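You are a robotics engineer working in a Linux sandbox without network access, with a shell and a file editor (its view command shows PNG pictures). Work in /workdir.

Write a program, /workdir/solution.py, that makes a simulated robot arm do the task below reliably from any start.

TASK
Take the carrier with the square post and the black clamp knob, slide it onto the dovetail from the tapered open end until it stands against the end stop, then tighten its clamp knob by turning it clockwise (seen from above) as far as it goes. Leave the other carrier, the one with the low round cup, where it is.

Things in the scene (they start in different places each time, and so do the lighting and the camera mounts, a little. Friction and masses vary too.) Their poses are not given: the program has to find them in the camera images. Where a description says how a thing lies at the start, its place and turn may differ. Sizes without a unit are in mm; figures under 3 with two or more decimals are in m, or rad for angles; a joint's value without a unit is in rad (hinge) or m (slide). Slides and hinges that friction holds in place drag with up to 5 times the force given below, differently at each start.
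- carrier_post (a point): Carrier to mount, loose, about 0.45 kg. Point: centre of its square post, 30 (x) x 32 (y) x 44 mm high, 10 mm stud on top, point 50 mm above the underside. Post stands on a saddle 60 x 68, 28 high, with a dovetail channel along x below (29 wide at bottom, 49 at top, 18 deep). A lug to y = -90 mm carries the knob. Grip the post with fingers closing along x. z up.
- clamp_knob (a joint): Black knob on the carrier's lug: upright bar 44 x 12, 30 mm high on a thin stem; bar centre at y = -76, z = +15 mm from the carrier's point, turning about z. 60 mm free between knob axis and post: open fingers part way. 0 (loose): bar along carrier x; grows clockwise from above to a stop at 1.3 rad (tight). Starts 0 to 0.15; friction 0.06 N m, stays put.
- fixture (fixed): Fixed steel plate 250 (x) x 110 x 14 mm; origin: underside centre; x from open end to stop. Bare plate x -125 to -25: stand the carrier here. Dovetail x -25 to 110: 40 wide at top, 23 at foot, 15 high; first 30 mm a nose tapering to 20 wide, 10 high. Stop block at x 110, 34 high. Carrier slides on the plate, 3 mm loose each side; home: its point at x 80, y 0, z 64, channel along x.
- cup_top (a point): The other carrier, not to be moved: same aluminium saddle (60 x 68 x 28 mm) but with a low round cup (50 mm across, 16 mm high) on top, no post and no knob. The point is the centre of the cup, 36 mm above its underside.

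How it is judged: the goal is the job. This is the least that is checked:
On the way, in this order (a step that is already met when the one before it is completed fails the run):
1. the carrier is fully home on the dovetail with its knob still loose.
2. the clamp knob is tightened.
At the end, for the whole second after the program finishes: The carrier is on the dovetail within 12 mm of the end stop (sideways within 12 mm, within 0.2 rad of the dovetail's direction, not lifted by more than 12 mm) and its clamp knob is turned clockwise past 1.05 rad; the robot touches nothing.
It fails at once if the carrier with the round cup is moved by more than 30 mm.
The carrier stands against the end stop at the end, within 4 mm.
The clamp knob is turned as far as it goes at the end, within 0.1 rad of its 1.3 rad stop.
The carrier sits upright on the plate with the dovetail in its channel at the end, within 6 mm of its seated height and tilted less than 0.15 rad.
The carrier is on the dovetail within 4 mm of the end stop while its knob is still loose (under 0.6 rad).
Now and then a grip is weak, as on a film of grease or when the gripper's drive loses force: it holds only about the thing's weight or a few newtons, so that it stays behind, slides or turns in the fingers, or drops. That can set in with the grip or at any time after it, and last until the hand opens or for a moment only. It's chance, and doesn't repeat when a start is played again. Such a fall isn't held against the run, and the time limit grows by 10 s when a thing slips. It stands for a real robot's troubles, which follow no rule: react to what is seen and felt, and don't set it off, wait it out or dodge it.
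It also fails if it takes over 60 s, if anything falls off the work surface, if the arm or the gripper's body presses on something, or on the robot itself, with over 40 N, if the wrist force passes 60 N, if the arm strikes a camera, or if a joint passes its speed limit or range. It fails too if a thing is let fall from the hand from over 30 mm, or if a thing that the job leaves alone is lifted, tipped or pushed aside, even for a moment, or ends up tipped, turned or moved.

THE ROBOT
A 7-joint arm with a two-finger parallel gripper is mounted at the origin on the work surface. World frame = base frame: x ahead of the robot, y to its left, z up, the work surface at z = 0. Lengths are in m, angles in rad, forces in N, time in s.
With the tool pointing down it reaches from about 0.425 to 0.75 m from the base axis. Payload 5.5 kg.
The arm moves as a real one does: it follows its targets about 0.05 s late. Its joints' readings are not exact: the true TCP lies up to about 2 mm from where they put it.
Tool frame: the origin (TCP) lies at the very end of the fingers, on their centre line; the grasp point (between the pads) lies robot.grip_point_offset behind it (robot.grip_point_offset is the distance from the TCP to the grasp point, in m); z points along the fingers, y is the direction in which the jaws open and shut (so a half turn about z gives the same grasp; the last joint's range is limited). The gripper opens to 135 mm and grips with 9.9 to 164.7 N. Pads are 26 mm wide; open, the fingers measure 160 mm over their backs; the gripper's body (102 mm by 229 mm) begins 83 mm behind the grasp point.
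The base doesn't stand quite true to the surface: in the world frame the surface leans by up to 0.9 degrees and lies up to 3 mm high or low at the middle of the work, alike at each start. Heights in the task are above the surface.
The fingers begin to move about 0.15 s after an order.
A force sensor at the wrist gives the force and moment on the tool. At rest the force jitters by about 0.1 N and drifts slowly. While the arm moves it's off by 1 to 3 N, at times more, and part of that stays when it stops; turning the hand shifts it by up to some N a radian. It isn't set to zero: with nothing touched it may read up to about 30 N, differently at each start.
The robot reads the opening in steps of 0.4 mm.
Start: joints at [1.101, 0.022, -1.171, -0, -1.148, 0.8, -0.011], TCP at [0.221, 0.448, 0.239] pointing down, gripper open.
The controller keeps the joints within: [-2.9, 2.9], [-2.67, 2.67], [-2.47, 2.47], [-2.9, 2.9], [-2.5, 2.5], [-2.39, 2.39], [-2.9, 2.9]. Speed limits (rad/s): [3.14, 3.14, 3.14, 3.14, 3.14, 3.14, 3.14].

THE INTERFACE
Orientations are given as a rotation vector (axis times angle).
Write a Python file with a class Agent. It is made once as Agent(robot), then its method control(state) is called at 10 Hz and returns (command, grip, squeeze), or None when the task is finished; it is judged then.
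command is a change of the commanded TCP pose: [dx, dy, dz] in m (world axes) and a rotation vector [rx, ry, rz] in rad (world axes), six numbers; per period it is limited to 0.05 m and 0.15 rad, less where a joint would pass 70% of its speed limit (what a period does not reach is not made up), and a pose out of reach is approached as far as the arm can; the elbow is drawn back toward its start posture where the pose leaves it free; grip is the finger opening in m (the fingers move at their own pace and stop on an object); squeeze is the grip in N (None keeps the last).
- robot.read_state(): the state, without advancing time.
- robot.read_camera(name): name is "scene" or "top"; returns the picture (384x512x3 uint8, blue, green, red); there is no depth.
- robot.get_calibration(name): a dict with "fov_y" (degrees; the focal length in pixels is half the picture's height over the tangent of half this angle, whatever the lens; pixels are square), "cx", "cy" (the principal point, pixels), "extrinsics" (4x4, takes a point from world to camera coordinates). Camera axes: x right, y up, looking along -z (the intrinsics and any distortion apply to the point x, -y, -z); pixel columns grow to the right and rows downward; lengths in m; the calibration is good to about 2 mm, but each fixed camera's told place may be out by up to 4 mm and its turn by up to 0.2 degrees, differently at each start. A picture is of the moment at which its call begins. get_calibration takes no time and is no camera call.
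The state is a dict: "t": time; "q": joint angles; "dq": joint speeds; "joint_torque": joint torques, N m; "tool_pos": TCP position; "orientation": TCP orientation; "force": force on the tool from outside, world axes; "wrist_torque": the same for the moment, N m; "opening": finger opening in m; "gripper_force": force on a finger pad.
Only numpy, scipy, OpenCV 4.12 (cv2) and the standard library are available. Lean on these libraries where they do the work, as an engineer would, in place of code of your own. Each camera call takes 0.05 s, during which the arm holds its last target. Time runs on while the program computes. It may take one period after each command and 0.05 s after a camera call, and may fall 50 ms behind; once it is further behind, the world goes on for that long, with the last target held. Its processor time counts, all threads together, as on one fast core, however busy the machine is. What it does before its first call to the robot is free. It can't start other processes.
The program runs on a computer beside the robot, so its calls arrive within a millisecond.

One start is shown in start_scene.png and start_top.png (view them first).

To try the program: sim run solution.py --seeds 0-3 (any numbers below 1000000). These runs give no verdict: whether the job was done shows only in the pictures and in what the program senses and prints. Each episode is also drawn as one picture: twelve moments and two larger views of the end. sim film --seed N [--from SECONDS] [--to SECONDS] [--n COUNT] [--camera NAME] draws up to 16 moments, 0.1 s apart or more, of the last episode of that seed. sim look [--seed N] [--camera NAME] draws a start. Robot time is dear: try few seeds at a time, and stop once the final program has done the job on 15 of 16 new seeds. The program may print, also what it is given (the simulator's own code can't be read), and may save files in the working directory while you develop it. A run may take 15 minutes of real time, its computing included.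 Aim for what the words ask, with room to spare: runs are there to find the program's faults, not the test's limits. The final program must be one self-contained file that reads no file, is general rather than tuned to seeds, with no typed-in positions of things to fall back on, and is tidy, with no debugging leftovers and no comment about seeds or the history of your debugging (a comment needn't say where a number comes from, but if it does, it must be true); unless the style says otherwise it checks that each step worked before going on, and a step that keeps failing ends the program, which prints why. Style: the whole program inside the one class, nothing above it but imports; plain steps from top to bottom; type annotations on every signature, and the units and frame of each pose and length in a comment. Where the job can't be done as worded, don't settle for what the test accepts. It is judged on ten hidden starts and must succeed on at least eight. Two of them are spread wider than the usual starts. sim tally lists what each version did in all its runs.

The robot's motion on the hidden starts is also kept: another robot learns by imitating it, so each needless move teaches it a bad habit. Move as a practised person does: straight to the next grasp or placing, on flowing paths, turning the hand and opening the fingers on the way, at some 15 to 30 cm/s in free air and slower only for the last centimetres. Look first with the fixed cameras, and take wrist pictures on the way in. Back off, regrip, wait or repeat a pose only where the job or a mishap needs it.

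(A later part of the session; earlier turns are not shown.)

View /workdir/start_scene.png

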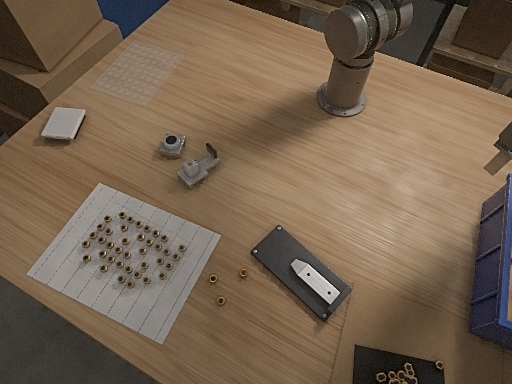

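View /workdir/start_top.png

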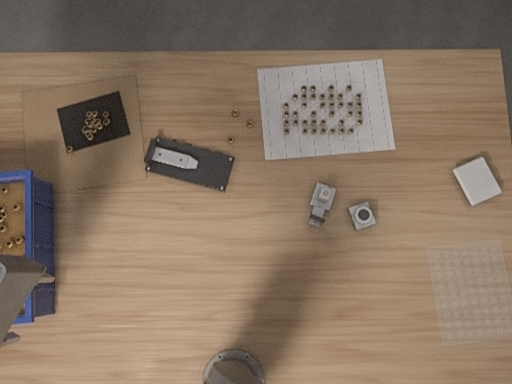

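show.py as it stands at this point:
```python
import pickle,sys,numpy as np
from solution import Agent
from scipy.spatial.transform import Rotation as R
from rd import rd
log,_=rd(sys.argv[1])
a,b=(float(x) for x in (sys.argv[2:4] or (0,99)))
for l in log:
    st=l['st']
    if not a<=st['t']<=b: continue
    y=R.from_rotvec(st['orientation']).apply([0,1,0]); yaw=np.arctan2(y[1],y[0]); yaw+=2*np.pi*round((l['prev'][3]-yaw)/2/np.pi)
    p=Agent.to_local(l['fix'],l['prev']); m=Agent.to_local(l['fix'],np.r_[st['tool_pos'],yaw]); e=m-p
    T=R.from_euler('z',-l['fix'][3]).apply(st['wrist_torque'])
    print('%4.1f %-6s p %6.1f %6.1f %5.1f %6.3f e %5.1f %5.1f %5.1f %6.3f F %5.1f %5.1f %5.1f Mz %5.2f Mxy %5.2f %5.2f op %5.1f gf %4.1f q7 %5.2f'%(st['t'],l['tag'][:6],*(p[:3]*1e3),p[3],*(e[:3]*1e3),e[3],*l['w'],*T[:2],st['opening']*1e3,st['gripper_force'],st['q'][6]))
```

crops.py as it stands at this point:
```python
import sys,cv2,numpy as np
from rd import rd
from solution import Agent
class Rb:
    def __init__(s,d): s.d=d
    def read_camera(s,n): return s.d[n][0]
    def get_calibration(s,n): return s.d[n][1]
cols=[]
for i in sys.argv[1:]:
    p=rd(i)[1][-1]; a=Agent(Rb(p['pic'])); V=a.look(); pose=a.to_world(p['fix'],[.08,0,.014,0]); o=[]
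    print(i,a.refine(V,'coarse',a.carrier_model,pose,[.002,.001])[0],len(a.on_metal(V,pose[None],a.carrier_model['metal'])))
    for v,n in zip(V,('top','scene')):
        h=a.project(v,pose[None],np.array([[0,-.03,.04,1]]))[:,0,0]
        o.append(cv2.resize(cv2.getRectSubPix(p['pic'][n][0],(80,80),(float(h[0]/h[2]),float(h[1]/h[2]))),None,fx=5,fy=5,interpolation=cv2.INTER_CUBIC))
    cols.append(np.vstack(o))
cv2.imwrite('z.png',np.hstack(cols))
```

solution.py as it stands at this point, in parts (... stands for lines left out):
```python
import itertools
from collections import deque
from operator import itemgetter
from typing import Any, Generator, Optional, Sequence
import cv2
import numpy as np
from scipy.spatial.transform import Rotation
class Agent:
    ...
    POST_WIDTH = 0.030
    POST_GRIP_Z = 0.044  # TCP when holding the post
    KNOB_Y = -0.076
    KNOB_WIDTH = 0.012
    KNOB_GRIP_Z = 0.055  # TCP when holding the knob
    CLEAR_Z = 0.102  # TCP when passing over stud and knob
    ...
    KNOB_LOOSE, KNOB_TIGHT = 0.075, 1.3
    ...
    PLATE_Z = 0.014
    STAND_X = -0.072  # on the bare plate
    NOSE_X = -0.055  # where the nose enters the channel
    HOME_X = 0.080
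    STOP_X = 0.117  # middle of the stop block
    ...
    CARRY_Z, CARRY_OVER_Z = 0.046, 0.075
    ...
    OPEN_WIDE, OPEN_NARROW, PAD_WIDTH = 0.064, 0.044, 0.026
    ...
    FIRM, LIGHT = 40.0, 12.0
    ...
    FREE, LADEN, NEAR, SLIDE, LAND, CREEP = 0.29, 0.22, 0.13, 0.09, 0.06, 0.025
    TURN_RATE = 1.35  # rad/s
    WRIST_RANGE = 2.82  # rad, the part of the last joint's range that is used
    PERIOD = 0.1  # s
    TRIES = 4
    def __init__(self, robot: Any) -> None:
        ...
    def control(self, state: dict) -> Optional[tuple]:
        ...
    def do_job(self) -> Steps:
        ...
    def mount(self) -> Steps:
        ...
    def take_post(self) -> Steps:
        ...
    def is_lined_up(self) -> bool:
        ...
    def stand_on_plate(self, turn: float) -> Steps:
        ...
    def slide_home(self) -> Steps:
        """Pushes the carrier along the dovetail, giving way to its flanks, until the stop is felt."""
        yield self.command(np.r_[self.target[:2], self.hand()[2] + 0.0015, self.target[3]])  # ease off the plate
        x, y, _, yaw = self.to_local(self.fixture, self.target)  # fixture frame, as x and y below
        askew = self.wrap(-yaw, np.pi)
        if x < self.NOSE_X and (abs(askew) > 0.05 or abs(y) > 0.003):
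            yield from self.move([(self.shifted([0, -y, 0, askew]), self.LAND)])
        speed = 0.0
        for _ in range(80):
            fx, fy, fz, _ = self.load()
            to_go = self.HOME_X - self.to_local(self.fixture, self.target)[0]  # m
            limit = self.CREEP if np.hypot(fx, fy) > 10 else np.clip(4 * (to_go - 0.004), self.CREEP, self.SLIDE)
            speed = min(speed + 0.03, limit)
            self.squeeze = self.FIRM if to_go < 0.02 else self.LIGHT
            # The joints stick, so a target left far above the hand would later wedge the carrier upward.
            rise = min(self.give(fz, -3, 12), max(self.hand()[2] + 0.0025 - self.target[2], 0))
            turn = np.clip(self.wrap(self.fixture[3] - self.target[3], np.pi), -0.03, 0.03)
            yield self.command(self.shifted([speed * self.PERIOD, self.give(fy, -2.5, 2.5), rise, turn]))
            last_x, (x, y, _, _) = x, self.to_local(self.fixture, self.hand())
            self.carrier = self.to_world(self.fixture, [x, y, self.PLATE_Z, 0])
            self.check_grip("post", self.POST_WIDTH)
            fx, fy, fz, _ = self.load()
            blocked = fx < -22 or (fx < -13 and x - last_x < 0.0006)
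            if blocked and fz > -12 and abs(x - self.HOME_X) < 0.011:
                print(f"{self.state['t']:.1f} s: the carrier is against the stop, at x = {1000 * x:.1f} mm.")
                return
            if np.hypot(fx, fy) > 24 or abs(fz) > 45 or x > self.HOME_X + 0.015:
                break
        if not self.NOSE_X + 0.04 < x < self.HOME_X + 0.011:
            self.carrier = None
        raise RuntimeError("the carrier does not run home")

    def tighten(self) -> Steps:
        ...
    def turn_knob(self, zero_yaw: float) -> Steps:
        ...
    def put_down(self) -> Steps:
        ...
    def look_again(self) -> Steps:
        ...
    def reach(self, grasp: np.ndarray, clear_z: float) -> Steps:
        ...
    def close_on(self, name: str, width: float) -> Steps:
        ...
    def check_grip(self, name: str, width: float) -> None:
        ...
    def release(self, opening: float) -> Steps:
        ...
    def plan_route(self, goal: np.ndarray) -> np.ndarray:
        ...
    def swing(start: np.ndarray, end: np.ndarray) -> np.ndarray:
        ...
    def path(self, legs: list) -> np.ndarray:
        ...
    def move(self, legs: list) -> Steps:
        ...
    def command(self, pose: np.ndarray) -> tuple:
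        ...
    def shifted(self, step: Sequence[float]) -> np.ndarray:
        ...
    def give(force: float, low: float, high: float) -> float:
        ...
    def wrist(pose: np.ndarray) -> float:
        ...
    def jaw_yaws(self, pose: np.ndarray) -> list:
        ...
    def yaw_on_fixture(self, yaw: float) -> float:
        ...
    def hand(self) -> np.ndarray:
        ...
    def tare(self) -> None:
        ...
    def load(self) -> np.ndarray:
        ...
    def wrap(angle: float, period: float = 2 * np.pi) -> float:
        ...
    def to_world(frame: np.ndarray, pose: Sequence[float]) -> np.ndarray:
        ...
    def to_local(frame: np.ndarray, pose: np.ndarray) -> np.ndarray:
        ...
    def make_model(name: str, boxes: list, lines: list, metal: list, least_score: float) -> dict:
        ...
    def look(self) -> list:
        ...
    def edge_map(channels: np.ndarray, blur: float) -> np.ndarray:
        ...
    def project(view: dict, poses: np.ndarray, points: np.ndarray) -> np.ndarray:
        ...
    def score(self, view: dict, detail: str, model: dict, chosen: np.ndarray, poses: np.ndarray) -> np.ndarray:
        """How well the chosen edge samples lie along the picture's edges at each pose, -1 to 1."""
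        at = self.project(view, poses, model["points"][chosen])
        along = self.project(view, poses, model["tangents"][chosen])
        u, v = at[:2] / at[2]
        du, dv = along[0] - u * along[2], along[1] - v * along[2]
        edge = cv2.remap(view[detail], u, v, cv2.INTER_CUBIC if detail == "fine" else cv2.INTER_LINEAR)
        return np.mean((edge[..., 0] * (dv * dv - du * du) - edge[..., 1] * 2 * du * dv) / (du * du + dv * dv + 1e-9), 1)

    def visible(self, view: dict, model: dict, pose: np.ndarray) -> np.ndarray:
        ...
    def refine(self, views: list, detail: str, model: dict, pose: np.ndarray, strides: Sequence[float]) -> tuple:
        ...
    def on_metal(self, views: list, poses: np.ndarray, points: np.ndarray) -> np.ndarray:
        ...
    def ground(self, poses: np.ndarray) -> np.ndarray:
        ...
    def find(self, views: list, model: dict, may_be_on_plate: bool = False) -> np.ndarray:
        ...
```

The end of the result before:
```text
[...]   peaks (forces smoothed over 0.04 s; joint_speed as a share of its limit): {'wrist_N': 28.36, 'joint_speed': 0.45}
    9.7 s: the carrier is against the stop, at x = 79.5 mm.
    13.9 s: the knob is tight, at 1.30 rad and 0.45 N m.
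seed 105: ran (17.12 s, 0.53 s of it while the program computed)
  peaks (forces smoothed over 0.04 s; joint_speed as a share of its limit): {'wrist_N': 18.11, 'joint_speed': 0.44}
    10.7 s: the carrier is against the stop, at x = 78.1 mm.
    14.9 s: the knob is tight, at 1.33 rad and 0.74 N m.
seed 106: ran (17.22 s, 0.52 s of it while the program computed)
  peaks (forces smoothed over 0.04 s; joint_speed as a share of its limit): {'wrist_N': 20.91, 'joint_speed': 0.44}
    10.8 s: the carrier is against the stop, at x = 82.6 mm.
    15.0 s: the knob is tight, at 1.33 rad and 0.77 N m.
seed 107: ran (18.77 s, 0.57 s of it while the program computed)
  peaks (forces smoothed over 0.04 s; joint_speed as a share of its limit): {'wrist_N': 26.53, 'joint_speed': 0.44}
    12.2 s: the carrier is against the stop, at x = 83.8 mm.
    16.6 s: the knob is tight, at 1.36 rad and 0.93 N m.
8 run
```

```bash
cd /workdir; bash mk.sh; sim run dev.py --seeds 103; python3 show.py 23 0 16 | awk '{f=sqrt($14^2+$15^2+$16^2); if (f>15 && $1>0.5) print}'
```

```text
seed 103: ran (19.78 s, 0.58 s of it while the program computed)
  peaks (forces smoothed over 0.04 s; joint_speed as a share of its limit): {'wrist_N': 41.47, 'joint_speed': 0.43}
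  printed:
    log 23
    10.9 s: the carrier is against the stop, at x = 78.7 mm.
    15.1 s: the knob is tight, at 1.31 rad and 0.63 N m.
    done at 16.0333
    final carrier in fixture 0.24 [82.8 -1.9 14.  58.3] cup moved [-0.3  0. ]
seed 103 drawn, picture: /workdir/pics/film_88_103.png
1 run
 8.5 slide_ p  -72.0    0.0  56.5 -0.000 e   0.0  -1.1   4.4 -0.000 F   0.3   3.0  25.9 Mz  0.02 Mxy  0.94 -0.49 op  30.2 gf 12.0 q7 -0.22
 8.6 slide_ p  -72.0    0.0  62.4 -0.000 e   0.0  -1.2  -1.6 -0.000 F   0.2   2.2  19.5 Mz  0.02 Mxy  0.61 -0.53 op  30.2 gf 12.0 q7 -0.22
 8.8 slide_ p  -63.0    0.0  63.3  0.000 e  -3.4  -2.5  -2.5  0.003 F  -2.5   0.4  16.0 Mz -0.01 Mxy  0.21  0.28 op  30.2 gf 12.0 q7 -0.21
 9.2 slide_ p  -27.0    0.0  63.4  0.000 e  -4.4  -3.0  -2.1  0.004 F  -5.9   3.3  14.0 Mz  0.17 Mxy  1.10  1.07 op  30.2 gf 12.0 q7 -0.15
 9.3 slide_ p  -18.0    0.1  63.6  0.000 e  -4.5  -1.8  -2.3  0.004 F  -3.5   4.0  14.9 Mz  0.10 Mxy  0.94  0.50 op  30.2 gf 12.0 q7 -0.14
10.2 slide_ p   62.8    0.8  64.3  0.000 e  -4.0  -2.1  -2.4  0.004 F  -3.2   2.8  15.7 Mz  0.01 Mxy  0.70  0.34 op  30.2 gf 12.0 q7  0.00
10.3 slide_ p   68.1    0.8  64.5  0.000 e  -2.3  -2.1  -2.4  0.004 F  -3.5   0.6  21.7 Mz -0.02 Mxy  0.23  0.30 op  29.8 gf 40.0 q7  0.01
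10.4 slide_ p   71.2    0.8  64.5  0.000 e  -1.3  -2.0  -2.5  0.004 F  -3.9   0.1  23.2 Mz -0.01 Mxy  0.00  0.35 op  29.8 gf 40.0 q7  0.02
10.5 slide_ p   73.7    0.8  64.6  0.000 e  -1.1  -1.9  -2.5  0.004 F  -4.1  -0.3  25.3 Mz -0.01 Mxy -0.01  0.42 op  29.8 gf 40.0 q7  0.03
10.6 slide_ p   76.2    0.8  64.6  0.000 e  -1.2  -1.8  -2.5  0.004 F  -4.6  -0.1  27.2 Mz -0.01 Mxy -0.01  0.49 op  29.8 gf 40.0 q7  0.03
10.7 slide_ p   78.7    0.8  64.6  0.000 e  -1.3  -1.7  -2.5  0.004 F  -4.5  -0.5  28.8 Mz -0.02 Mxy -0.03  0.53 op  29.8 gf 40.0 q7  0.04
10.8 slide_ p   81.2    0.8  64.6  0.000 e  -2.7  -1.7  -2.5  0.003 F -19.0  -1.3  31.4 Mz  0.34 Mxy -0.30  4.17 op  29.8 gf 40.0 q7  0.04
10.9 releas p   83.7    0.8  64.6  0.000 e  -5.0  -1.7  -2.4  0.002 F -27.8  -1.2  34.5 Mz  0.55 Mxy -0.24  6.52 op  29.8 gf 40.0 q7  0.04
11.0 releas p   83.7    0.8  64.6  0.000 e  -5.0  -1.7  -2.4  0.002 F -26.8  -1.0  35.0 Mz  0.61 Mxy -0.21  6.26 op  29.8 gf 40.0 q7  0.04
```

```bash
cd /workdir; python3 crops.py 23 18 21 22; python3 show.py 23 13.2 15.5
```

View /workdir/z.png

```text
23 0.19589251 1
18 0.26872164 1
21 0.23621958 1
22 0.2314241 1
13.2 reach  p   78.7  -76.9  69.3  1.496 e   0.0   0.0   3.3  0.000 F   0.2  -0.0   0.0 Mz  0.00 Mxy  0.20  0.11 op  44.1 gf  0.0 q7 -1.46
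13.3 close_ p   78.7  -76.9  69.0  1.496 e   0.6  -0.0   1.4  0.000 F  -0.0  -0.1   0.3 Mz  0.00 Mxy  0.21  0.10 op  44.1 gf  0.0 q7 -1.46
13.4 close_ p   78.7  -76.9  69.0  1.496 e   0.6  -0.2   1.1 -0.000 F  -0.1   0.2   0.6 Mz -0.01 Mxy  0.22  0.11 op  44.1 gf  0.0 q7 -1.46
13.5 close_ p   78.7  -76.9  69.0  1.496 e   0.6  -0.3   1.0 -0.000 F  -0.1   0.2   0.6 Mz -0.01 Mxy  0.22  0.12 op  39.6 gf  0.0 q7 -1.46
13.6 close_ p   78.7  -76.9  69.0  1.496 e   0.6  -0.3   0.8 -0.000 F  -0.2   0.2   0.5 Mz -0.00 Mxy  0.21  0.12 op  22.2 gf  0.0 q7 -1.46
13.7 turn_k p   78.7  -76.9  69.0  1.496 e   0.6  -0.4   0.8 -0.000 F  -0.7   0.2   2.4 Mz  0.00 Mxy  0.29  0.25 op  12.1 gf 12.0 q7 -1.46
13.8 turn_k p   78.7  -76.9  69.0  1.446 e   0.5  -0.4   0.8  0.027 F  -1.8  -0.1   3.2 Mz  0.08 Mxy  0.25  0.62 op  12.1 gf 12.0 q7 -1.44
13.9 turn_k p   78.7  -76.9  69.0  1.346 e   0.5  -0.4   0.8  0.049 F  -2.0  -0.4   1.9 Mz  0.07 Mxy  0.09  0.70 op  12.1 gf 12.0 q7 -1.36
14.0 turn_k p   78.7  -76.9  69.0  1.226 e   0.5  -0.4   0.8  0.058 F  -2.5  -0.7   1.7 Mz  0.07 Mxy -0.04  0.73 op  12.1 gf 12.0 q7 -1.25
14.1 turn_k p   78.7  -76.9  69.0  1.106 e   0.5  -0.4   0.8  0.059 F  -3.4  -1.4   2.3 Mz  0.07 Mxy  0.01  0.73 op  12.1 gf 12.0 q7 -1.13
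14.2 turn_k p   78.7  -76.9  69.0  0.986 e   0.5  -0.4   0.8  0.059 F  -2.5  -1.0   2.3 Mz  0.05 Mxy  0.04  0.72 op  12.1 gf 12.0 q7 -1.01
14.3 turn_k p   78.7  -76.9  69.0  0.866 e   0.5  -0.4   0.8  0.059 F  -2.8  -1.4   3.4 Mz  0.05 Mxy  0.07  0.73 op  12.1 gf 12.0 q7 -0.89
14.4 turn_k p   78.7  -76.9  69.0  0.746 e   0.5  -0.4   0.8  0.059 F  -3.7  -1.1   2.5 Mz  0.05 Mxy  0.06  0.74 op  12.1 gf 12.0 q7 -0.77
14.5 turn_k p   78.7  -76.9  69.0  0.626 e   0.5  -0.4   0.8  0.059 F  -4.3  -1.4   2.8 Mz  0.06 Mxy  0.06  0.74 op  12.1 gf 12.0 q7 -0.65
14.6 turn_k p   78.7  -76.9  69.0  0.506 e   0.5  -0.4   0.8  0.059 F  -4.6  -1.9   3.8 Mz  0.03 Mxy  0.12  0.78 op  11.7 gf 40.0 q7 -0.53
14.7 turn_k p   78.7  -76.9  69.0  0.388 e   0.5  -0.4   0.8  0.058 F  -4.5  -1.6   3.8 Mz  0.03 Mxy  0.12  0.76 op  11.7 gf 40.0 q7 -0.41
14.8 turn_k p   78.7  -76.9  69.0  0.330 e   0.5  -0.4   0.8  0.032 F  -4.4  -1.2   4.1 Mz  0.02 Mxy  0.14  0.70 op  11.7 gf 40.0 q7 -0.32
14.9 turn_k p   78.7  -76.9  69.0  0.300 e   0.5  -0.4   0.8  0.018 F  -4.5  -1.5   4.1 Mz  0.02 Mxy  0.15  0.68 op  11.7 gf 40.0 q7 -0.28
15.0 turn_k p   78.7  -76.9  69.0  0.275 e   0.5  -0.4   0.8  0.014 F  -4.8  -1.6   4.3 Mz  0.03 Mxy  0.13  0.74 op  11.7 gf 40.0 q7 -0.25
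15.1 releas p   78.7  -76.9  69.0  0.250 e   0.2  -0.5   0.8  0.014 F  -7.2   1.8   5.0 Mz  0.63 Mxy  0.89  1.41 op  11.7 gf 40.1 q7 -0.23
15.2 releas p   78.7  -76.9  69.0  0.250 e  -0.1  -0.5   0.8  0.004 F  -7.9   1.9   4.9 Mz  0.84 Mxy  0.87  1.69 op  12.1 gf 40.3 q7 -0.22
15.3 releas p   78.7  -76.9  69.0  0.250 e  -0.0  -0.9   0.7  0.000 F  -0.9   0.2   0.8 Mz -0.07 Mxy  0.12 -0.19 op  16.2 gf  0.0 q7 -0.21
15.4 move   p   78.9  -77.4  69.8  0.265 e  -0.2  -0.3  -0.9 -0.011 F  -0.6   0.7   0.6 Mz -0.06 Mxy  0.15 -0.24 op  33.9 gf  0.0 q7 -0.22
```

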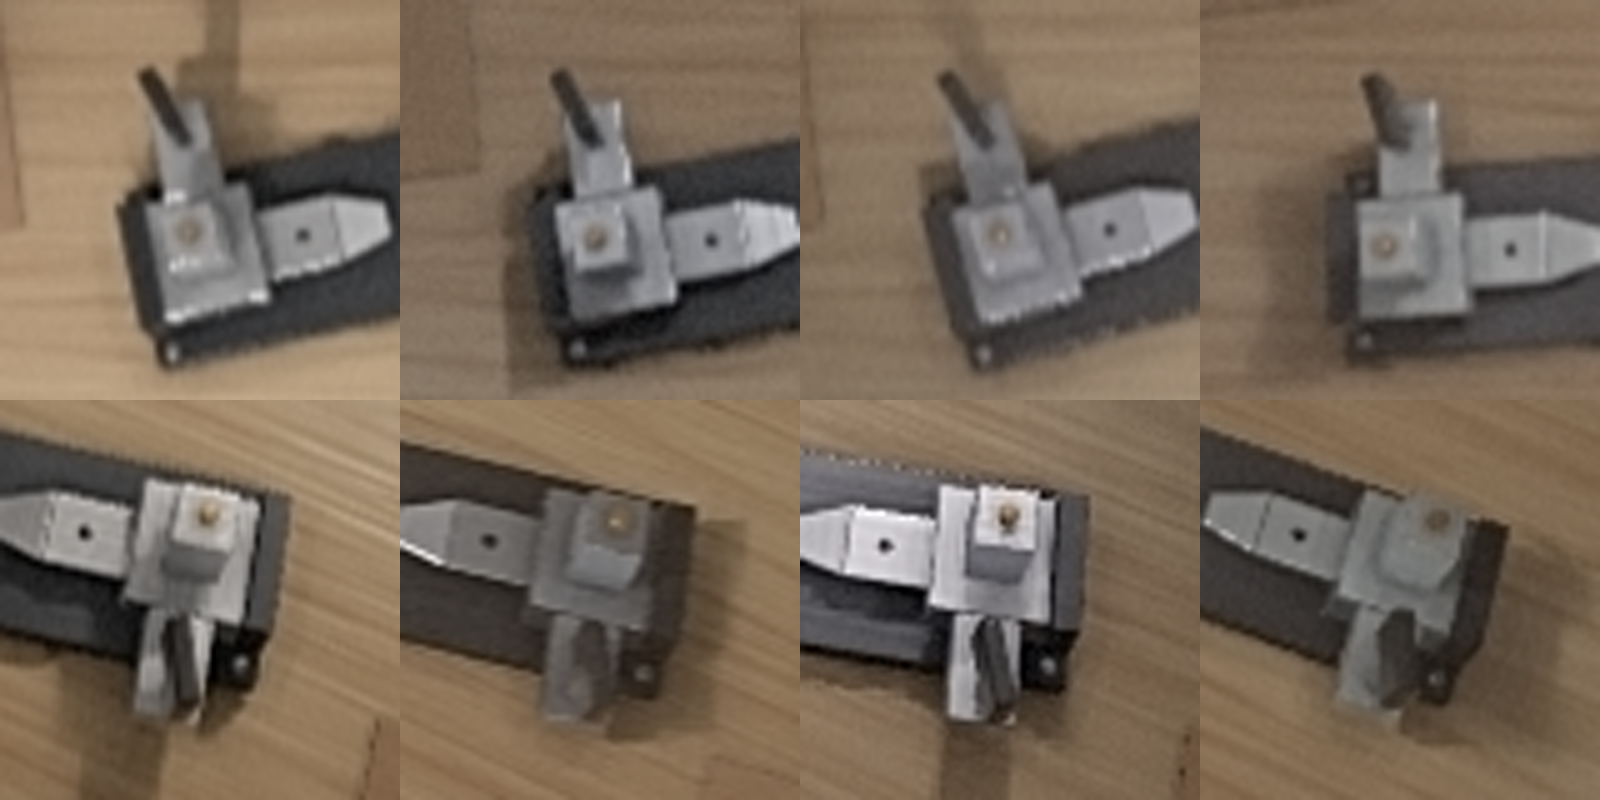

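```bash
cd /workdir; python3 - <<'E'
s=open('solution.py').read()
def rep(a,b):
    global s
    assert s.count(a)==1,a
    s=s.replace(a,b)
rep("self.hand()[2] + 0.0025 -","self.hand()[2] + 0.0035 -")
rep('''        return np.mean((edge[..., 0] * (dv * dv - du * du) - edge[..., 1] * 2 * du * dv) / (du * du + dv * dv + 1e-9), 1)
''','''        agreement = edge[..., 0] * (dv * dv - du * du) - edge[..., 1] * 2 * du * dv
        return np.mean(agreement / (du * du + dv * dv + 1e-9), axis=1)
''')
open('solution.py','w').write(s)
E
sim run solution.py --seeds 200-207 | grep -v -e printed -e drawn;  sim run solution.py --seeds 208-215 | grep -v -e printed -e drawn; sim tally | tail -4; sed -n 328,480p solution.py
```

```text
seed 200: ran (17.24 s, 0.44 s of it while the program computed)
  peaks (forces smoothed over 0.04 s; joint_speed as a share of its limit): {'wrist_N': 25.64, 'joint_speed': 0.41}
    10.7 s: the carrier is against the stop, at x = 81.6 mm.
    15.0 s: the knob is tight, at 1.31 rad and 1.19 N m.
seed 201: ran (16.51 s, 0.41 s of it while the program computed)
  peaks (forces smoothed over 0.04 s; joint_speed as a share of its limit): {'wrist_N': 22.19, 'joint_speed': 0.44}
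    10.1 s: the carrier is against the stop, at x = 78.6 mm.
    14.3 s: the knob is tight, at 1.31 rad and 0.47 N m.
seed 202: ran (18.37 s, 0.47 s of it while the program computed)
  peaks (forces smoothed over 0.04 s; joint_speed as a share of its limit): {'wrist_N': 22.27, 'joint_speed': 0.44}
    11.9 s: the carrier is against the stop, at x = 80.6 mm.
    16.2 s: the knob is tight, at 1.33 rad and 0.91 N m.
seed 203: ran (15.66 s, 0.46 s of it while the program computed)
  peaks (forces smoothed over 0.04 s; joint_speed as a share of its limit): {'wrist_N': 23.19, 'joint_speed': 0.42}
    9.1 s: the carrier is against the stop, at x = 77.8 mm.
    13.5 s: the knob is tight, at 1.33 rad and 0.86 N m.
seed 204: ran (16.69 s, 0.49 s of it while the program computed)
  peaks (forces smoothed over 0.04 s; joint_speed as a share of its limit): {'wrist_N': 27.35, 'joint_speed': 0.45}
    10.2 s: the carrier is against the stop, at x = 81.9 mm.
    14.5 s: the knob is tight, at 1.33 rad and 0.91 N m.
seed 205: ran (16.31 s, 0.41 s of it while the program computed)
  peaks (forces smoothed over 0.04 s; joint_speed as a share of its limit): {'wrist_N': 24.5, 'joint_speed': 0.44}
    9.9 s: the carrier is against the stop, at x = 79.0 mm.
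    14.1 s: the knob is tight, at 1.31 rad and 0.96 N m.
seed 206: ran (17.0 s, 0.6 s of it while the program computed)
  peaks (forces smoothed over 0.04 s; joint_speed as a share of its limit): {'wrist_N': 22.34, 'joint_speed': 0.45}
    10.5 s: the carrier is against the stop, at x = 80.0 mm.
    14.8 s: the knob is tight, at 1.33 rad and 0.27 N m.
seed 207: ran (17.12 s, 0.53 s of it while the program computed)
  peaks (forces smoothed over 0.04 s; joint_speed as a share of its limit): {'wrist_N': 21.79, 'joint_speed': 0.44}
    10.7 s: the carrier is against the stop, at x = 79.6 mm.
    14.9 s: the knob is tight, at 1.31 rad and 0.48 N m.
8 run
seed 208: ran (17.8 s, 0.5 s of it while the program computed)
  peaks (forces smoothed over 0.04 s; joint_speed as a share of its limit): {'wrist_N': 21.88, 'joint_speed': 0.44}
    11.3 s: the carrier is against the stop, at x = 80.3 mm.
    15.6 s: the knob is tight, at 1.33 rad and 0.84 N m.
seed 209: ran (17.92 s, 0.62 s of it while the program computed)
  peaks (forces smoothed over 0.04 s; joint_speed as a share of its limit): {'wrist_N': 22.52, 'joint_speed': 0.41}
    11.3 s: the carrier is against the stop, at x = 81.6 mm.
    15.7 s: the knob is tight, at 1.33 rad and 0.92 N m.
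seed 210: ran (22.63 s, 0.53 s of it while the program computed)
  peaks (forces smoothed over 0.04 s; joint_speed as a share of its limit): {'wrist_N': 20.09, 'joint_speed': 0.44}
    16.1 s: the carrier is against the stop, at x = 83.2 mm.
    20.4 s: the knob is tight, at 1.33 rad and 1.15 N m.
seed 211: ran (16.3 s, 0.7 s of it while the program computed)
  peaks (forces smoothed over 0.04 s; joint_speed as a share of its limit): {'wrist_N': 22.93, 'joint_speed': 0.44}
    9.9 s: the carrier is against the stop, at x = 81.9 mm.
    14.1 s: the knob is tight, at 1.31 rad and 0.71 N m.
seed 212: ran (17.84 s, 0.44 s of it while the program computed)
  peaks (forces smoothed over 0.04 s; joint_speed as a share of its limit): {'wrist_N': 23.12, 'joint_speed': 0.44}
    11.3 s: the carrier is against the stop, at x = 79.6 mm.
    15.6 s: the knob is tight, at 1.33 rad and 0.86 N m.
seed 213: ran (15.11 s, 0.51 s of it while the program computed)
  peaks (forces smoothed over 0.04 s; joint_speed as a share of its limit): {'wrist_N': 25.41, 'joint_speed': 0.44}
    8.6 s: the carrier is against the stop, at x = 79.0 mm.
    12.9 s: the knob is tight, at 1.33 rad and 0.97 N m.
seed 214: ran (17.3 s, 0.6 s of it while the program computed)
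  peaks (forces smoothed over 0.04 s; joint_speed as a share of its limit): {'wrist_N': 20.41, 'joint_speed': 0.43}
    10.9 s: the carrier is against the stop, at x = 80.4 mm.
    15.1 s: the knob is tight, at 1.31 rad and 0.66 N m.
seed 215: ran (17.23 s, 0.43 s of it while the program computed)
  peaks (forces smoothed over 0.04 s; joint_speed as a share of its limit): {'wrist_N': 24.7, 'joint_speed': 0.44}
    10.7 s: the carrier is against the stop, at x = 77.8 mm.
    15.0 s: the knob is tight, at 1.33 rad and 1.01 N m.
8 run
version 15, dev.py: 2 runs, on seeds 34-35; peak wrist force 26 N, highest fall 0 mm, largest shift of a thing to be left alone 0 mm
version 16, solution.py: 8 runs, on seeds 100-107; peak wrist force 42 N, highest fall 0 mm, largest shift of a thing to be left alone 0 mm
version 17, dev.py: 1 runs, on seeds 103; peak wrist force 42 N, highest fall 0 mm, largest shift of a thing to be left alone 0 mm
version 18, solution.py as it stands: 16 runs, on seeds 200-215; peak wrist force 27 N, highest fall 0 mm, largest shift of a thing to be left alone 0 mm
    def plan_route(self, goal: np.ndarray) -> np.ndarray:
        """Carrier poses to above the goal: the shortest arc that keeps it clear of the cup and the stop block."""
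        share = np.linspace(0, 1, 21)[:, None]
        line = self.carrier + share * (goal - self.carrier)
        shifts = np.mgrid[-0.2:0.201:0.02, -0.2:0.201:0.02, :1, :1].reshape(4, -1).T  # of the arc's middle, m
        routes = line + 4 * share * (1 - share) * shifts[:, None]
        # Discs that cover the parts from above: centres as complex x + iy, radii in m.
        centres = routes[..., 0] + 1j * routes[..., 1]
        knobs = centres + 1j * self.KNOB_Y * np.exp(1j * routes[..., 3])
        stop = self.to_world(self.fixture, [self.STOP_X, 0, 0, 0])
        gaps = np.min([np.abs(disc - complex(*obstacle[:2])) - radius - 0.045
                       for disc, radius in ((centres, 0.045), (knobs, 0.025)) for obstacle in (self.cup, stop)], axis=0)
        crowding = np.maximum(np.minimum(0.035, gaps[:, 0] - 0.003) - gaps.min(axis=1), 0)
        overreach = np.maximum(np.abs(np.abs(centres) - 0.56).max(axis=1) - 0.18, 0)
        wrists = self.wrist((routes + self.target - self.carrier).T)
        overturn = np.maximum(np.abs(wrists).max(axis=0) - self.WRIST_RANGE, 0)
        lengths = np.abs(np.diff(centres)).sum(axis=1)
        best = np.argmin(lengths + 10 * crowding + 20 * overreach + 20 * overturn)
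        routes[best, :, 2] = self.CARRY_Z if gaps[best].min() > 0.012 else self.CARRY_OVER_Z
        return routes[best]

    @staticmethod
    def swing(start: np.ndarray, end: np.ndarray) -> np.ndarray:
        """Hand poses along an arc about the base, which stays within the arm's reach."""
        ends = [(np.hypot(x, y), np.arctan2(y, x), z, yaw) for x, y, z, yaw in (start, end)]
        radius, bearing, z, yaw = np.linspace(*ends, 13)[1:].T
        return np.c_[radius * np.cos(bearing), radius * np.sin(bearing), z, yaw]

    def path(self, legs: list) -> np.ndarray:
        """One hand pose a period through legs of (pose, speed in m/s), with rounded corners and soft ends."""
        poses = np.array([self.target] + [pose for pose, _ in legs])
        spans = np.diff(poses, axis=0)
        durations = np.maximum(np.linalg.norm(spans[:, :3], axis=1) / [speed for _, speed in legs],
                               np.abs(spans[:, 3]) / self.TURN_RATE)
        times = np.r_[0, np.cumsum(durations)]
        ticks = np.arange(-2, np.ceil(times[-1] / self.PERIOD) + 4) * self.PERIOD
        return np.transpose([np.convolve(np.interp(ticks, times, axis), [0.2, 0.3, 0.3, 0.2], "valid")
                             for axis in poses.T])

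    def move(self, legs: list) -> Steps:
        """Follows legs of (pose, speed in m/s)."""
        for pose in self.path(legs):
            yield self.command(pose)

    def command(self, pose: np.ndarray) -> tuple:
        """The order that moves the hand's target to the pose."""
        step, self.target = pose - self.target, np.array(pose)
        return np.r_[step[:3], 0, 0, step[3]], self.opening, self.squeeze

    def shifted(self, step: Sequence[float]) -> np.ndarray:
        """The hand's target moved by a step (m and rad) along the fixture's axes."""
        return self.target + self.to_world(self.fixture, step) - self.fixture

    @staticmethod
    def give(force: float, low: float, high: float) -> float:
        """How far (m) to give way in one period to a force (N) outside the band from low to high."""
        return 1e-4 * (force - np.clip(force, low, high))

    @staticmethod
    def wrist(pose: np.ndarray) -> float:
        """The last joint's angle (rad) at a hand pose; it is zero with the jaws across the arm's plane."""
        return np.arctan2(pose[1], pose[0]) + np.pi / 2 - pose[3]

    def jaw_yaws(self, pose: np.ndarray) -> list:
        """The hand yaws (rad) that give this grasp within the last joint's range."""
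        turned = [pose + [0, 0, 0, k * np.pi] for k in range(-5, 6)]
        return [option[3] for option in turned if abs(self.wrist(option)) < self.WRIST_RANGE]

    def yaw_on_fixture(self, yaw: float) -> float:
        """The nearest hand yaw (rad) that the last joint can keep all along the dovetail."""
        neutral = [self.wrist(self.to_world(self.fixture, [x, 0, 0, -self.fixture[3]]))
                   for x in (self.STAND_X, self.HOME_X)]
        return np.clip(yaw, max(neutral) - self.WRIST_RANGE, min(neutral) + self.WRIST_RANGE)

    # ------------------------------------------------------------------ feeling and frames

    def hand(self) -> np.ndarray:
        """The measured hand pose, its yaw counted in the same turn as the target's."""
        jaws = Rotation.from_rotvec(self.state["orientation"]).apply([0, 1, 0])
        return np.r_[self.state["tool_pos"], self.target[3] + self.wrap(np.arctan2(jaws[1], jaws[0]) - self.target[3])]

    def tare(self) -> None:
        """Counts the present wrist reading as no load."""
        self.zero = np.median(self.readings, axis=0)

    def load(self) -> np.ndarray:
        """The load on the tool since the last tare."""
        change = self.readings[-1] - self.zero
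        return np.r_[Rotation.from_euler("z", -self.fixture[3]).apply(change[:3]), change[3]]

    @staticmethod
    def wrap(angle: float, period: float = 2 * np.pi) -> float:
        """The equivalent angle (rad) nearest to zero."""
        return (angle + period / 2) % period - period / 2

    @staticmethod
    def to_world(frame: np.ndarray, pose: Sequence[float]) -> np.ndarray:
        """A pose given in a part's frame, in the world frame."""
        return frame + np.r_[Rotation.from_euler("z", frame[3]).apply(pose[:3]), pose[3]]

    @staticmethod
    def to_local(frame: np.ndarray, pose: np.ndarray) -> np.ndarray:
        """A world pose in a part's frame."""
        offset = pose - frame
        return np.r_[Rotation.from_euler("z", -frame[3]).apply(offset[:3]), offset[3]]

    # ------------------------------------------------------------------ seeing

    @staticmethod
    def make_model(name: str, boxes: list, lines: list, metal: list, least_score: float) -> dict:
        """Samples a part's edges. Given in mm in the part's frame; the result is in m.

        boxes are (x0, x1, y0, y1, z0, z1), lines are further outlines seen from above,
        and metal lists points well inside its upper faces, the first on its z axis.
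        """
        bounds = np.reshape(boxes, (-1, 3, 2)) / 1000
        edges = [(a, b, True) for line in lines for a, b in itertools.pairwise(np.array(line) / 1000)]
        for box in bounds:
            corners = np.array(list(itertools.product(*box)))
            edges += [(a, b, a[2] == box[2, 1]) for a, b in itertools.combinations(corners, 2) if (a != b).sum() == 1]
        points, tangents, upper = [], [], []
        for a, b, is_upper in edges:
            count = max(1, round(np.linalg.norm(b - a) / 0.006))
            points += [a + (b - a) * (k + 0.5) / count for k in range(count)]
            tangents += [b - a] * count
            upper += [is_upper] * count
        return {"name": name, "bounds": bounds, "metal": np.array(metal) / 1000, "least_score": least_score,
                "points": np.c_[points, np.ones(len(points))], "tangents": np.c_[tangents, np.zeros(len(points))],
                "upper": np.array(upper)}

    def look(self) -> list:
        """Takes both pictures; each view holds its projection, a not-wood mask and edge maps."""
        views = []
        for name in ("top", "scene"):
            picture = np.log(self.robot.read_camera(name).astype(np.float32) + 10)
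            camera = self.robot.get_calibration(name)
            focal = picture.shape[0] / 2 / np.tan(np.radians(camera["fov_y"]) / 2)
            intrinsics = np.array([[focal, 0, camera["cx"]], [0, focal, camera["cy"]], [0, 0, 1]])
            extrinsics = np.array(camera["extrinsics"])
            channels = np.dstack([picture.mean(axis=2), 2 * (picture[..., 2] - picture[..., 0])])
            light, warmth = cv2.split(cv2.GaussianBlur(channels, (0, 0), 0.8))
            not_wood = (warmth < 0.6 * np.median(warmth[::4, ::4])) | (light < np.median(light[::4, ::4]) - 0.5)
            views.append({
                "projection": intrinsics @ np.diag([1, -1, -1]) @ extrinsics[:3],  # world, m -> pixels
                "eye": np.r_[np.linalg.inv(extrinsics)[:3, 3], 0],  # world, m
                "metal": cv2.dilate(np.uint8(not_wood), np.ones((3, 3))),
                "coarse": self.edge_map(channels, 1.3),
                "fine": self.edge_map(channels, 0.7)})
        return views

    @staticmethod
    def edge_map(channels: np.ndarray, blur: float) -> np.ndarray:
        """Cosine and sine of twice the gradient's direction, scaled by its saturated strength."""
```

```bash
cd /workdir; python3 - <<'E'
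import glob,cv2,numpy as np
ims=[]
for s in range(200,216):
    im=cv2.imread(sorted(glob.glob(f'pics/film_*_{s}.png'))[-1])[675:,600:][150:430,190:560]
    im=cv2.resize(im,None,fx=1.35,fy=1.35,interpolation=cv2.INTER_CUBIC); cv2.putText(im,str(s),(5,25),0,.8,(0,255,255),2); ims.append(im)
cv2.imwrite('z.png',np.vstack([np.hstack(ims[k:k+4]) for k in range(0,16,4)]))
E
sim tally; ls pics/film_*_210.png
```

View /workdir/z.png

```bash
cd /workdir; sim film --seed 210 --from 5 --to 16 --n 12
```

```text
versions 1-6: 27 runs
version 7, dev.py: 1 runs, on seeds 7; peak wrist force 42 N, highest fall 0 mm, largest shift of a thing to be left alone 0 mm
version 8, dev.py: 1 runs, on seeds 7; peak wrist force 31 N, highest fall 0 mm, largest shift of a thing to be left alone 0 mm
version 9, grab.py: 30 runs, on seeds 20-49; peak wrist force 0 N, highest fall 0 mm, largest shift of a thing to be left alone 0 mm
version 10, dev.py: 1 runs, on seeds 7; peak wrist force 26 N, highest fall 0 mm, largest shift of a thing to be left alone 0 mm
version 11, dev.py: 8 runs, on seeds 20-27; peak wrist force 34 N, highest fall 0 mm, largest shift of a thing to be left alone 0 mm
version 12, dev.py: 6 runs, on seeds 28-33; peak wrist force 32 N, highest fall 10 mm, largest shift of a thing to be left alone 0 mm
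version 13, dev.py: 2 runs, on seeds 14,31; peak wrist force 27 N, highest fall 0 mm, largest shift of a thing to be left alone 0 mm
version 14, dev.py: 1 runs, on seeds 31; peak wrist force 19 N, highest fall 12 mm, largest shift of a thing to be left alone 0 mm
version 15, dev.py: 2 runs, on seeds 34-35; peak wrist force 26 N, highest fall 0 mm, largest shift of a thing to be left alone 0 mm
version 16, solution.py: 8 runs, on seeds 100-107; peak wrist force 42 N, highest fall 0 mm, largest shift of a thing to be left alone 0 mm
version 17, dev.py: 1 runs, on seeds 103; peak wrist force 42 N, highest fall 0 mm, largest shift of a thing to be left alone 0 mm
version 18, solution.py as it stands: 16 runs, on seeds 200-215; peak wrist force 27 N, highest fall 0 mm, largest shift of a thing to be left alone 0 mm
pics/film_104_210.png
```

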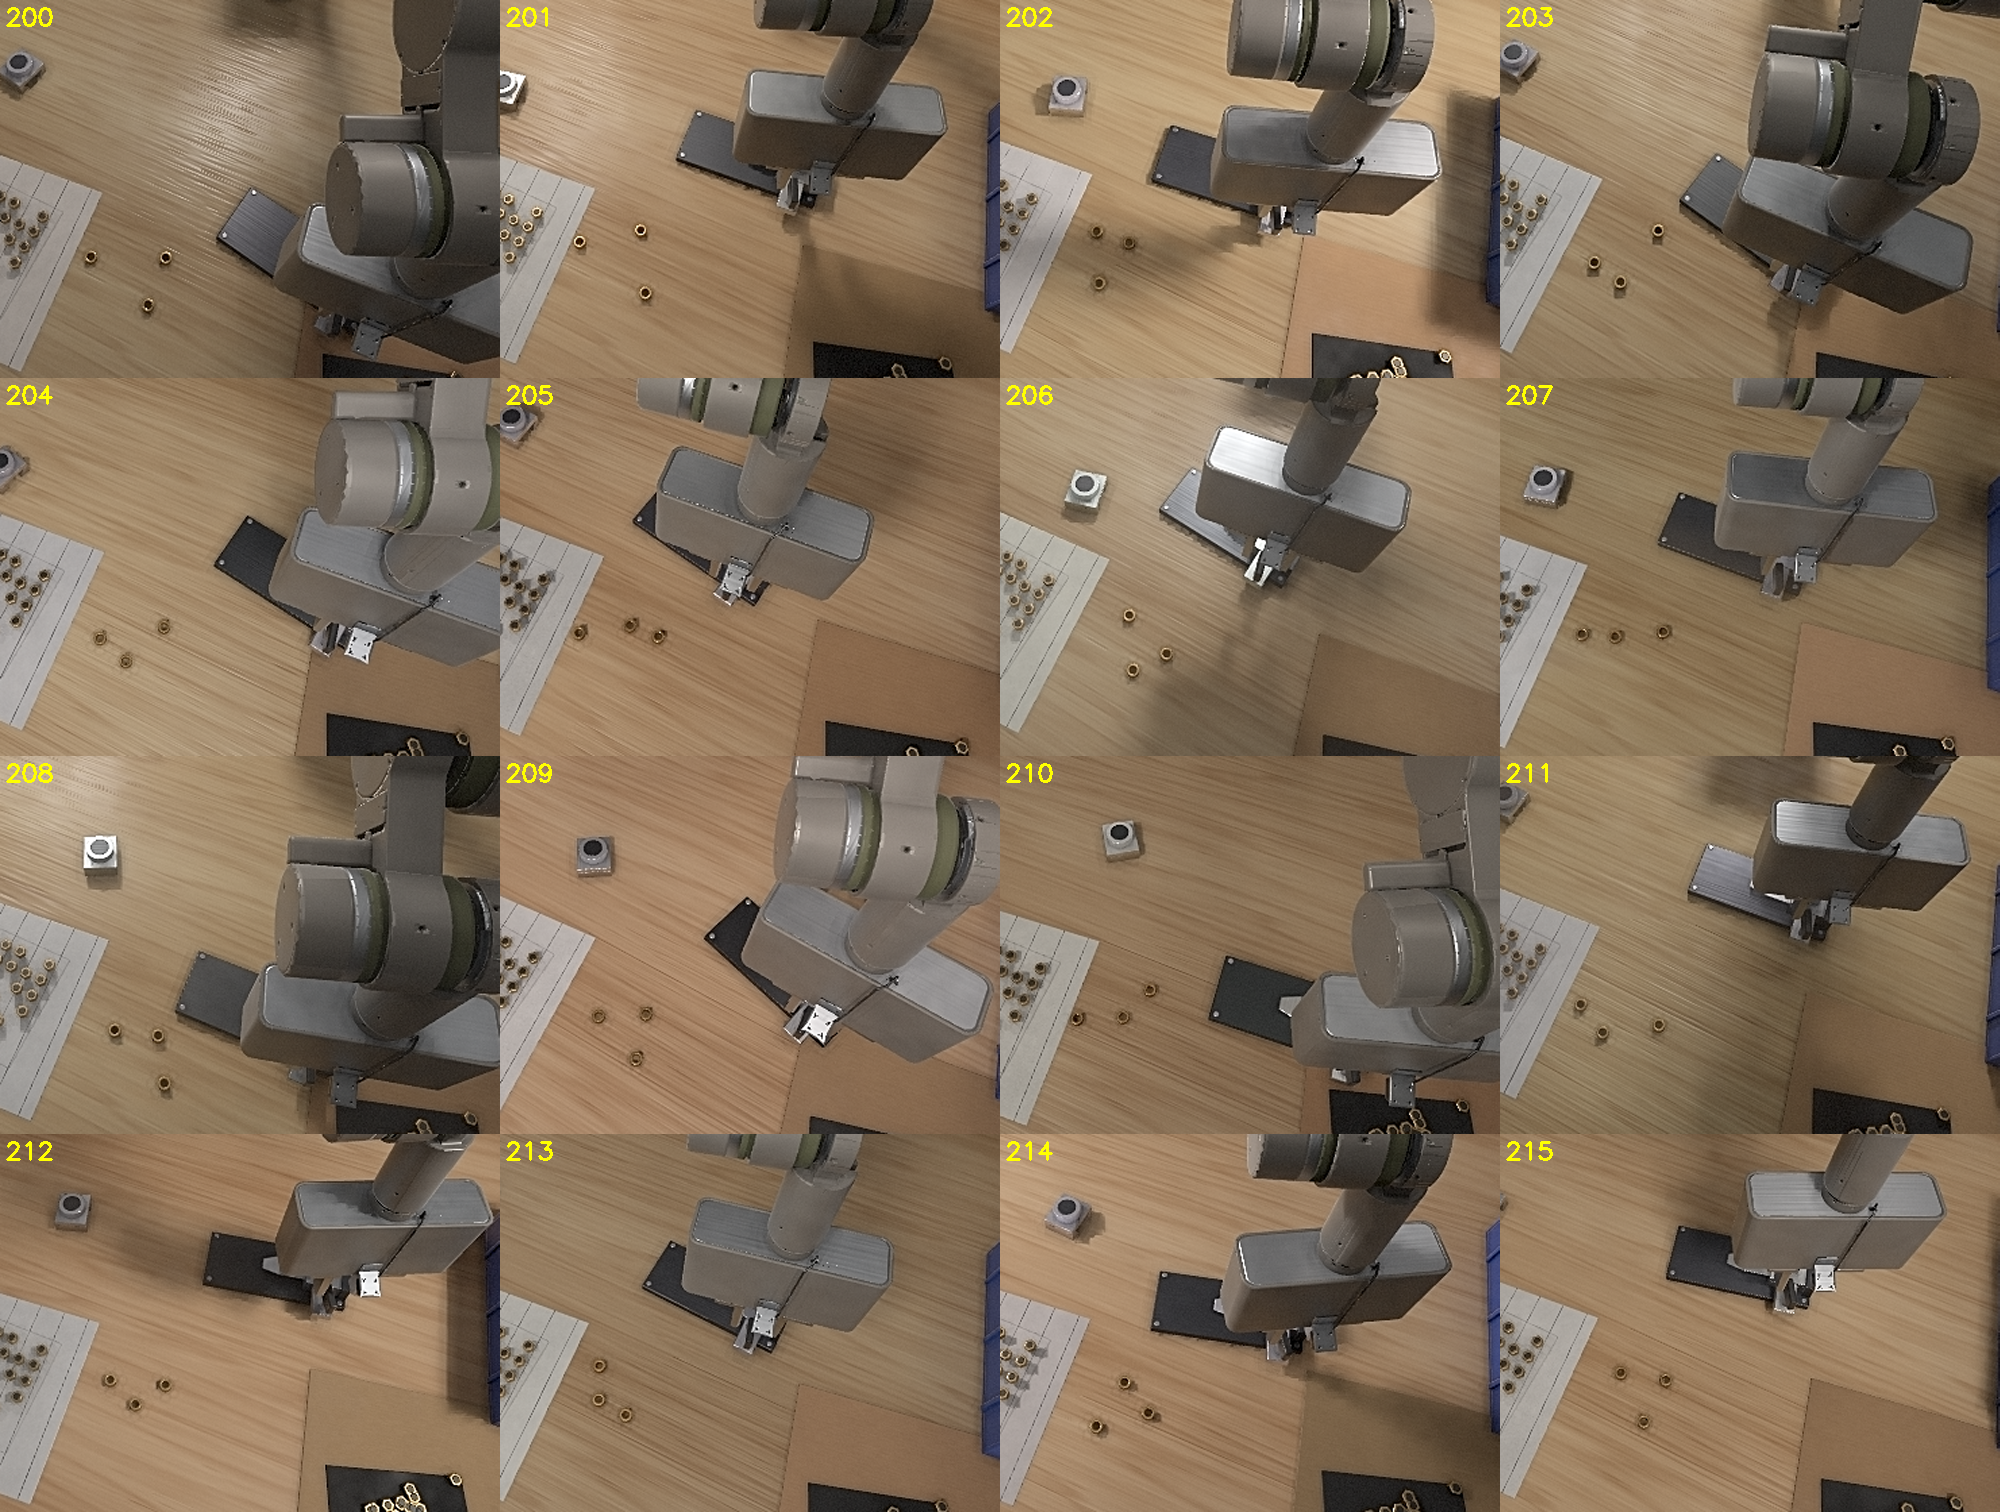

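```text
picture: /workdir/pics/part_1_210.png
```

View /workdir/pics/part_1_210.png

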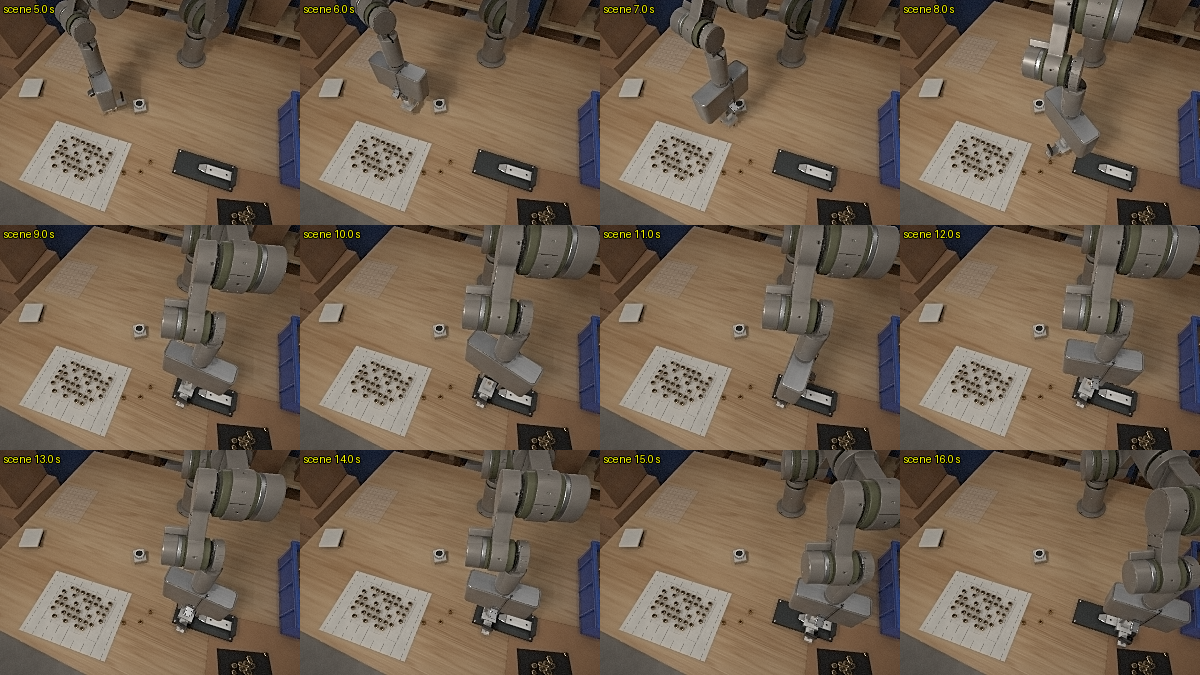

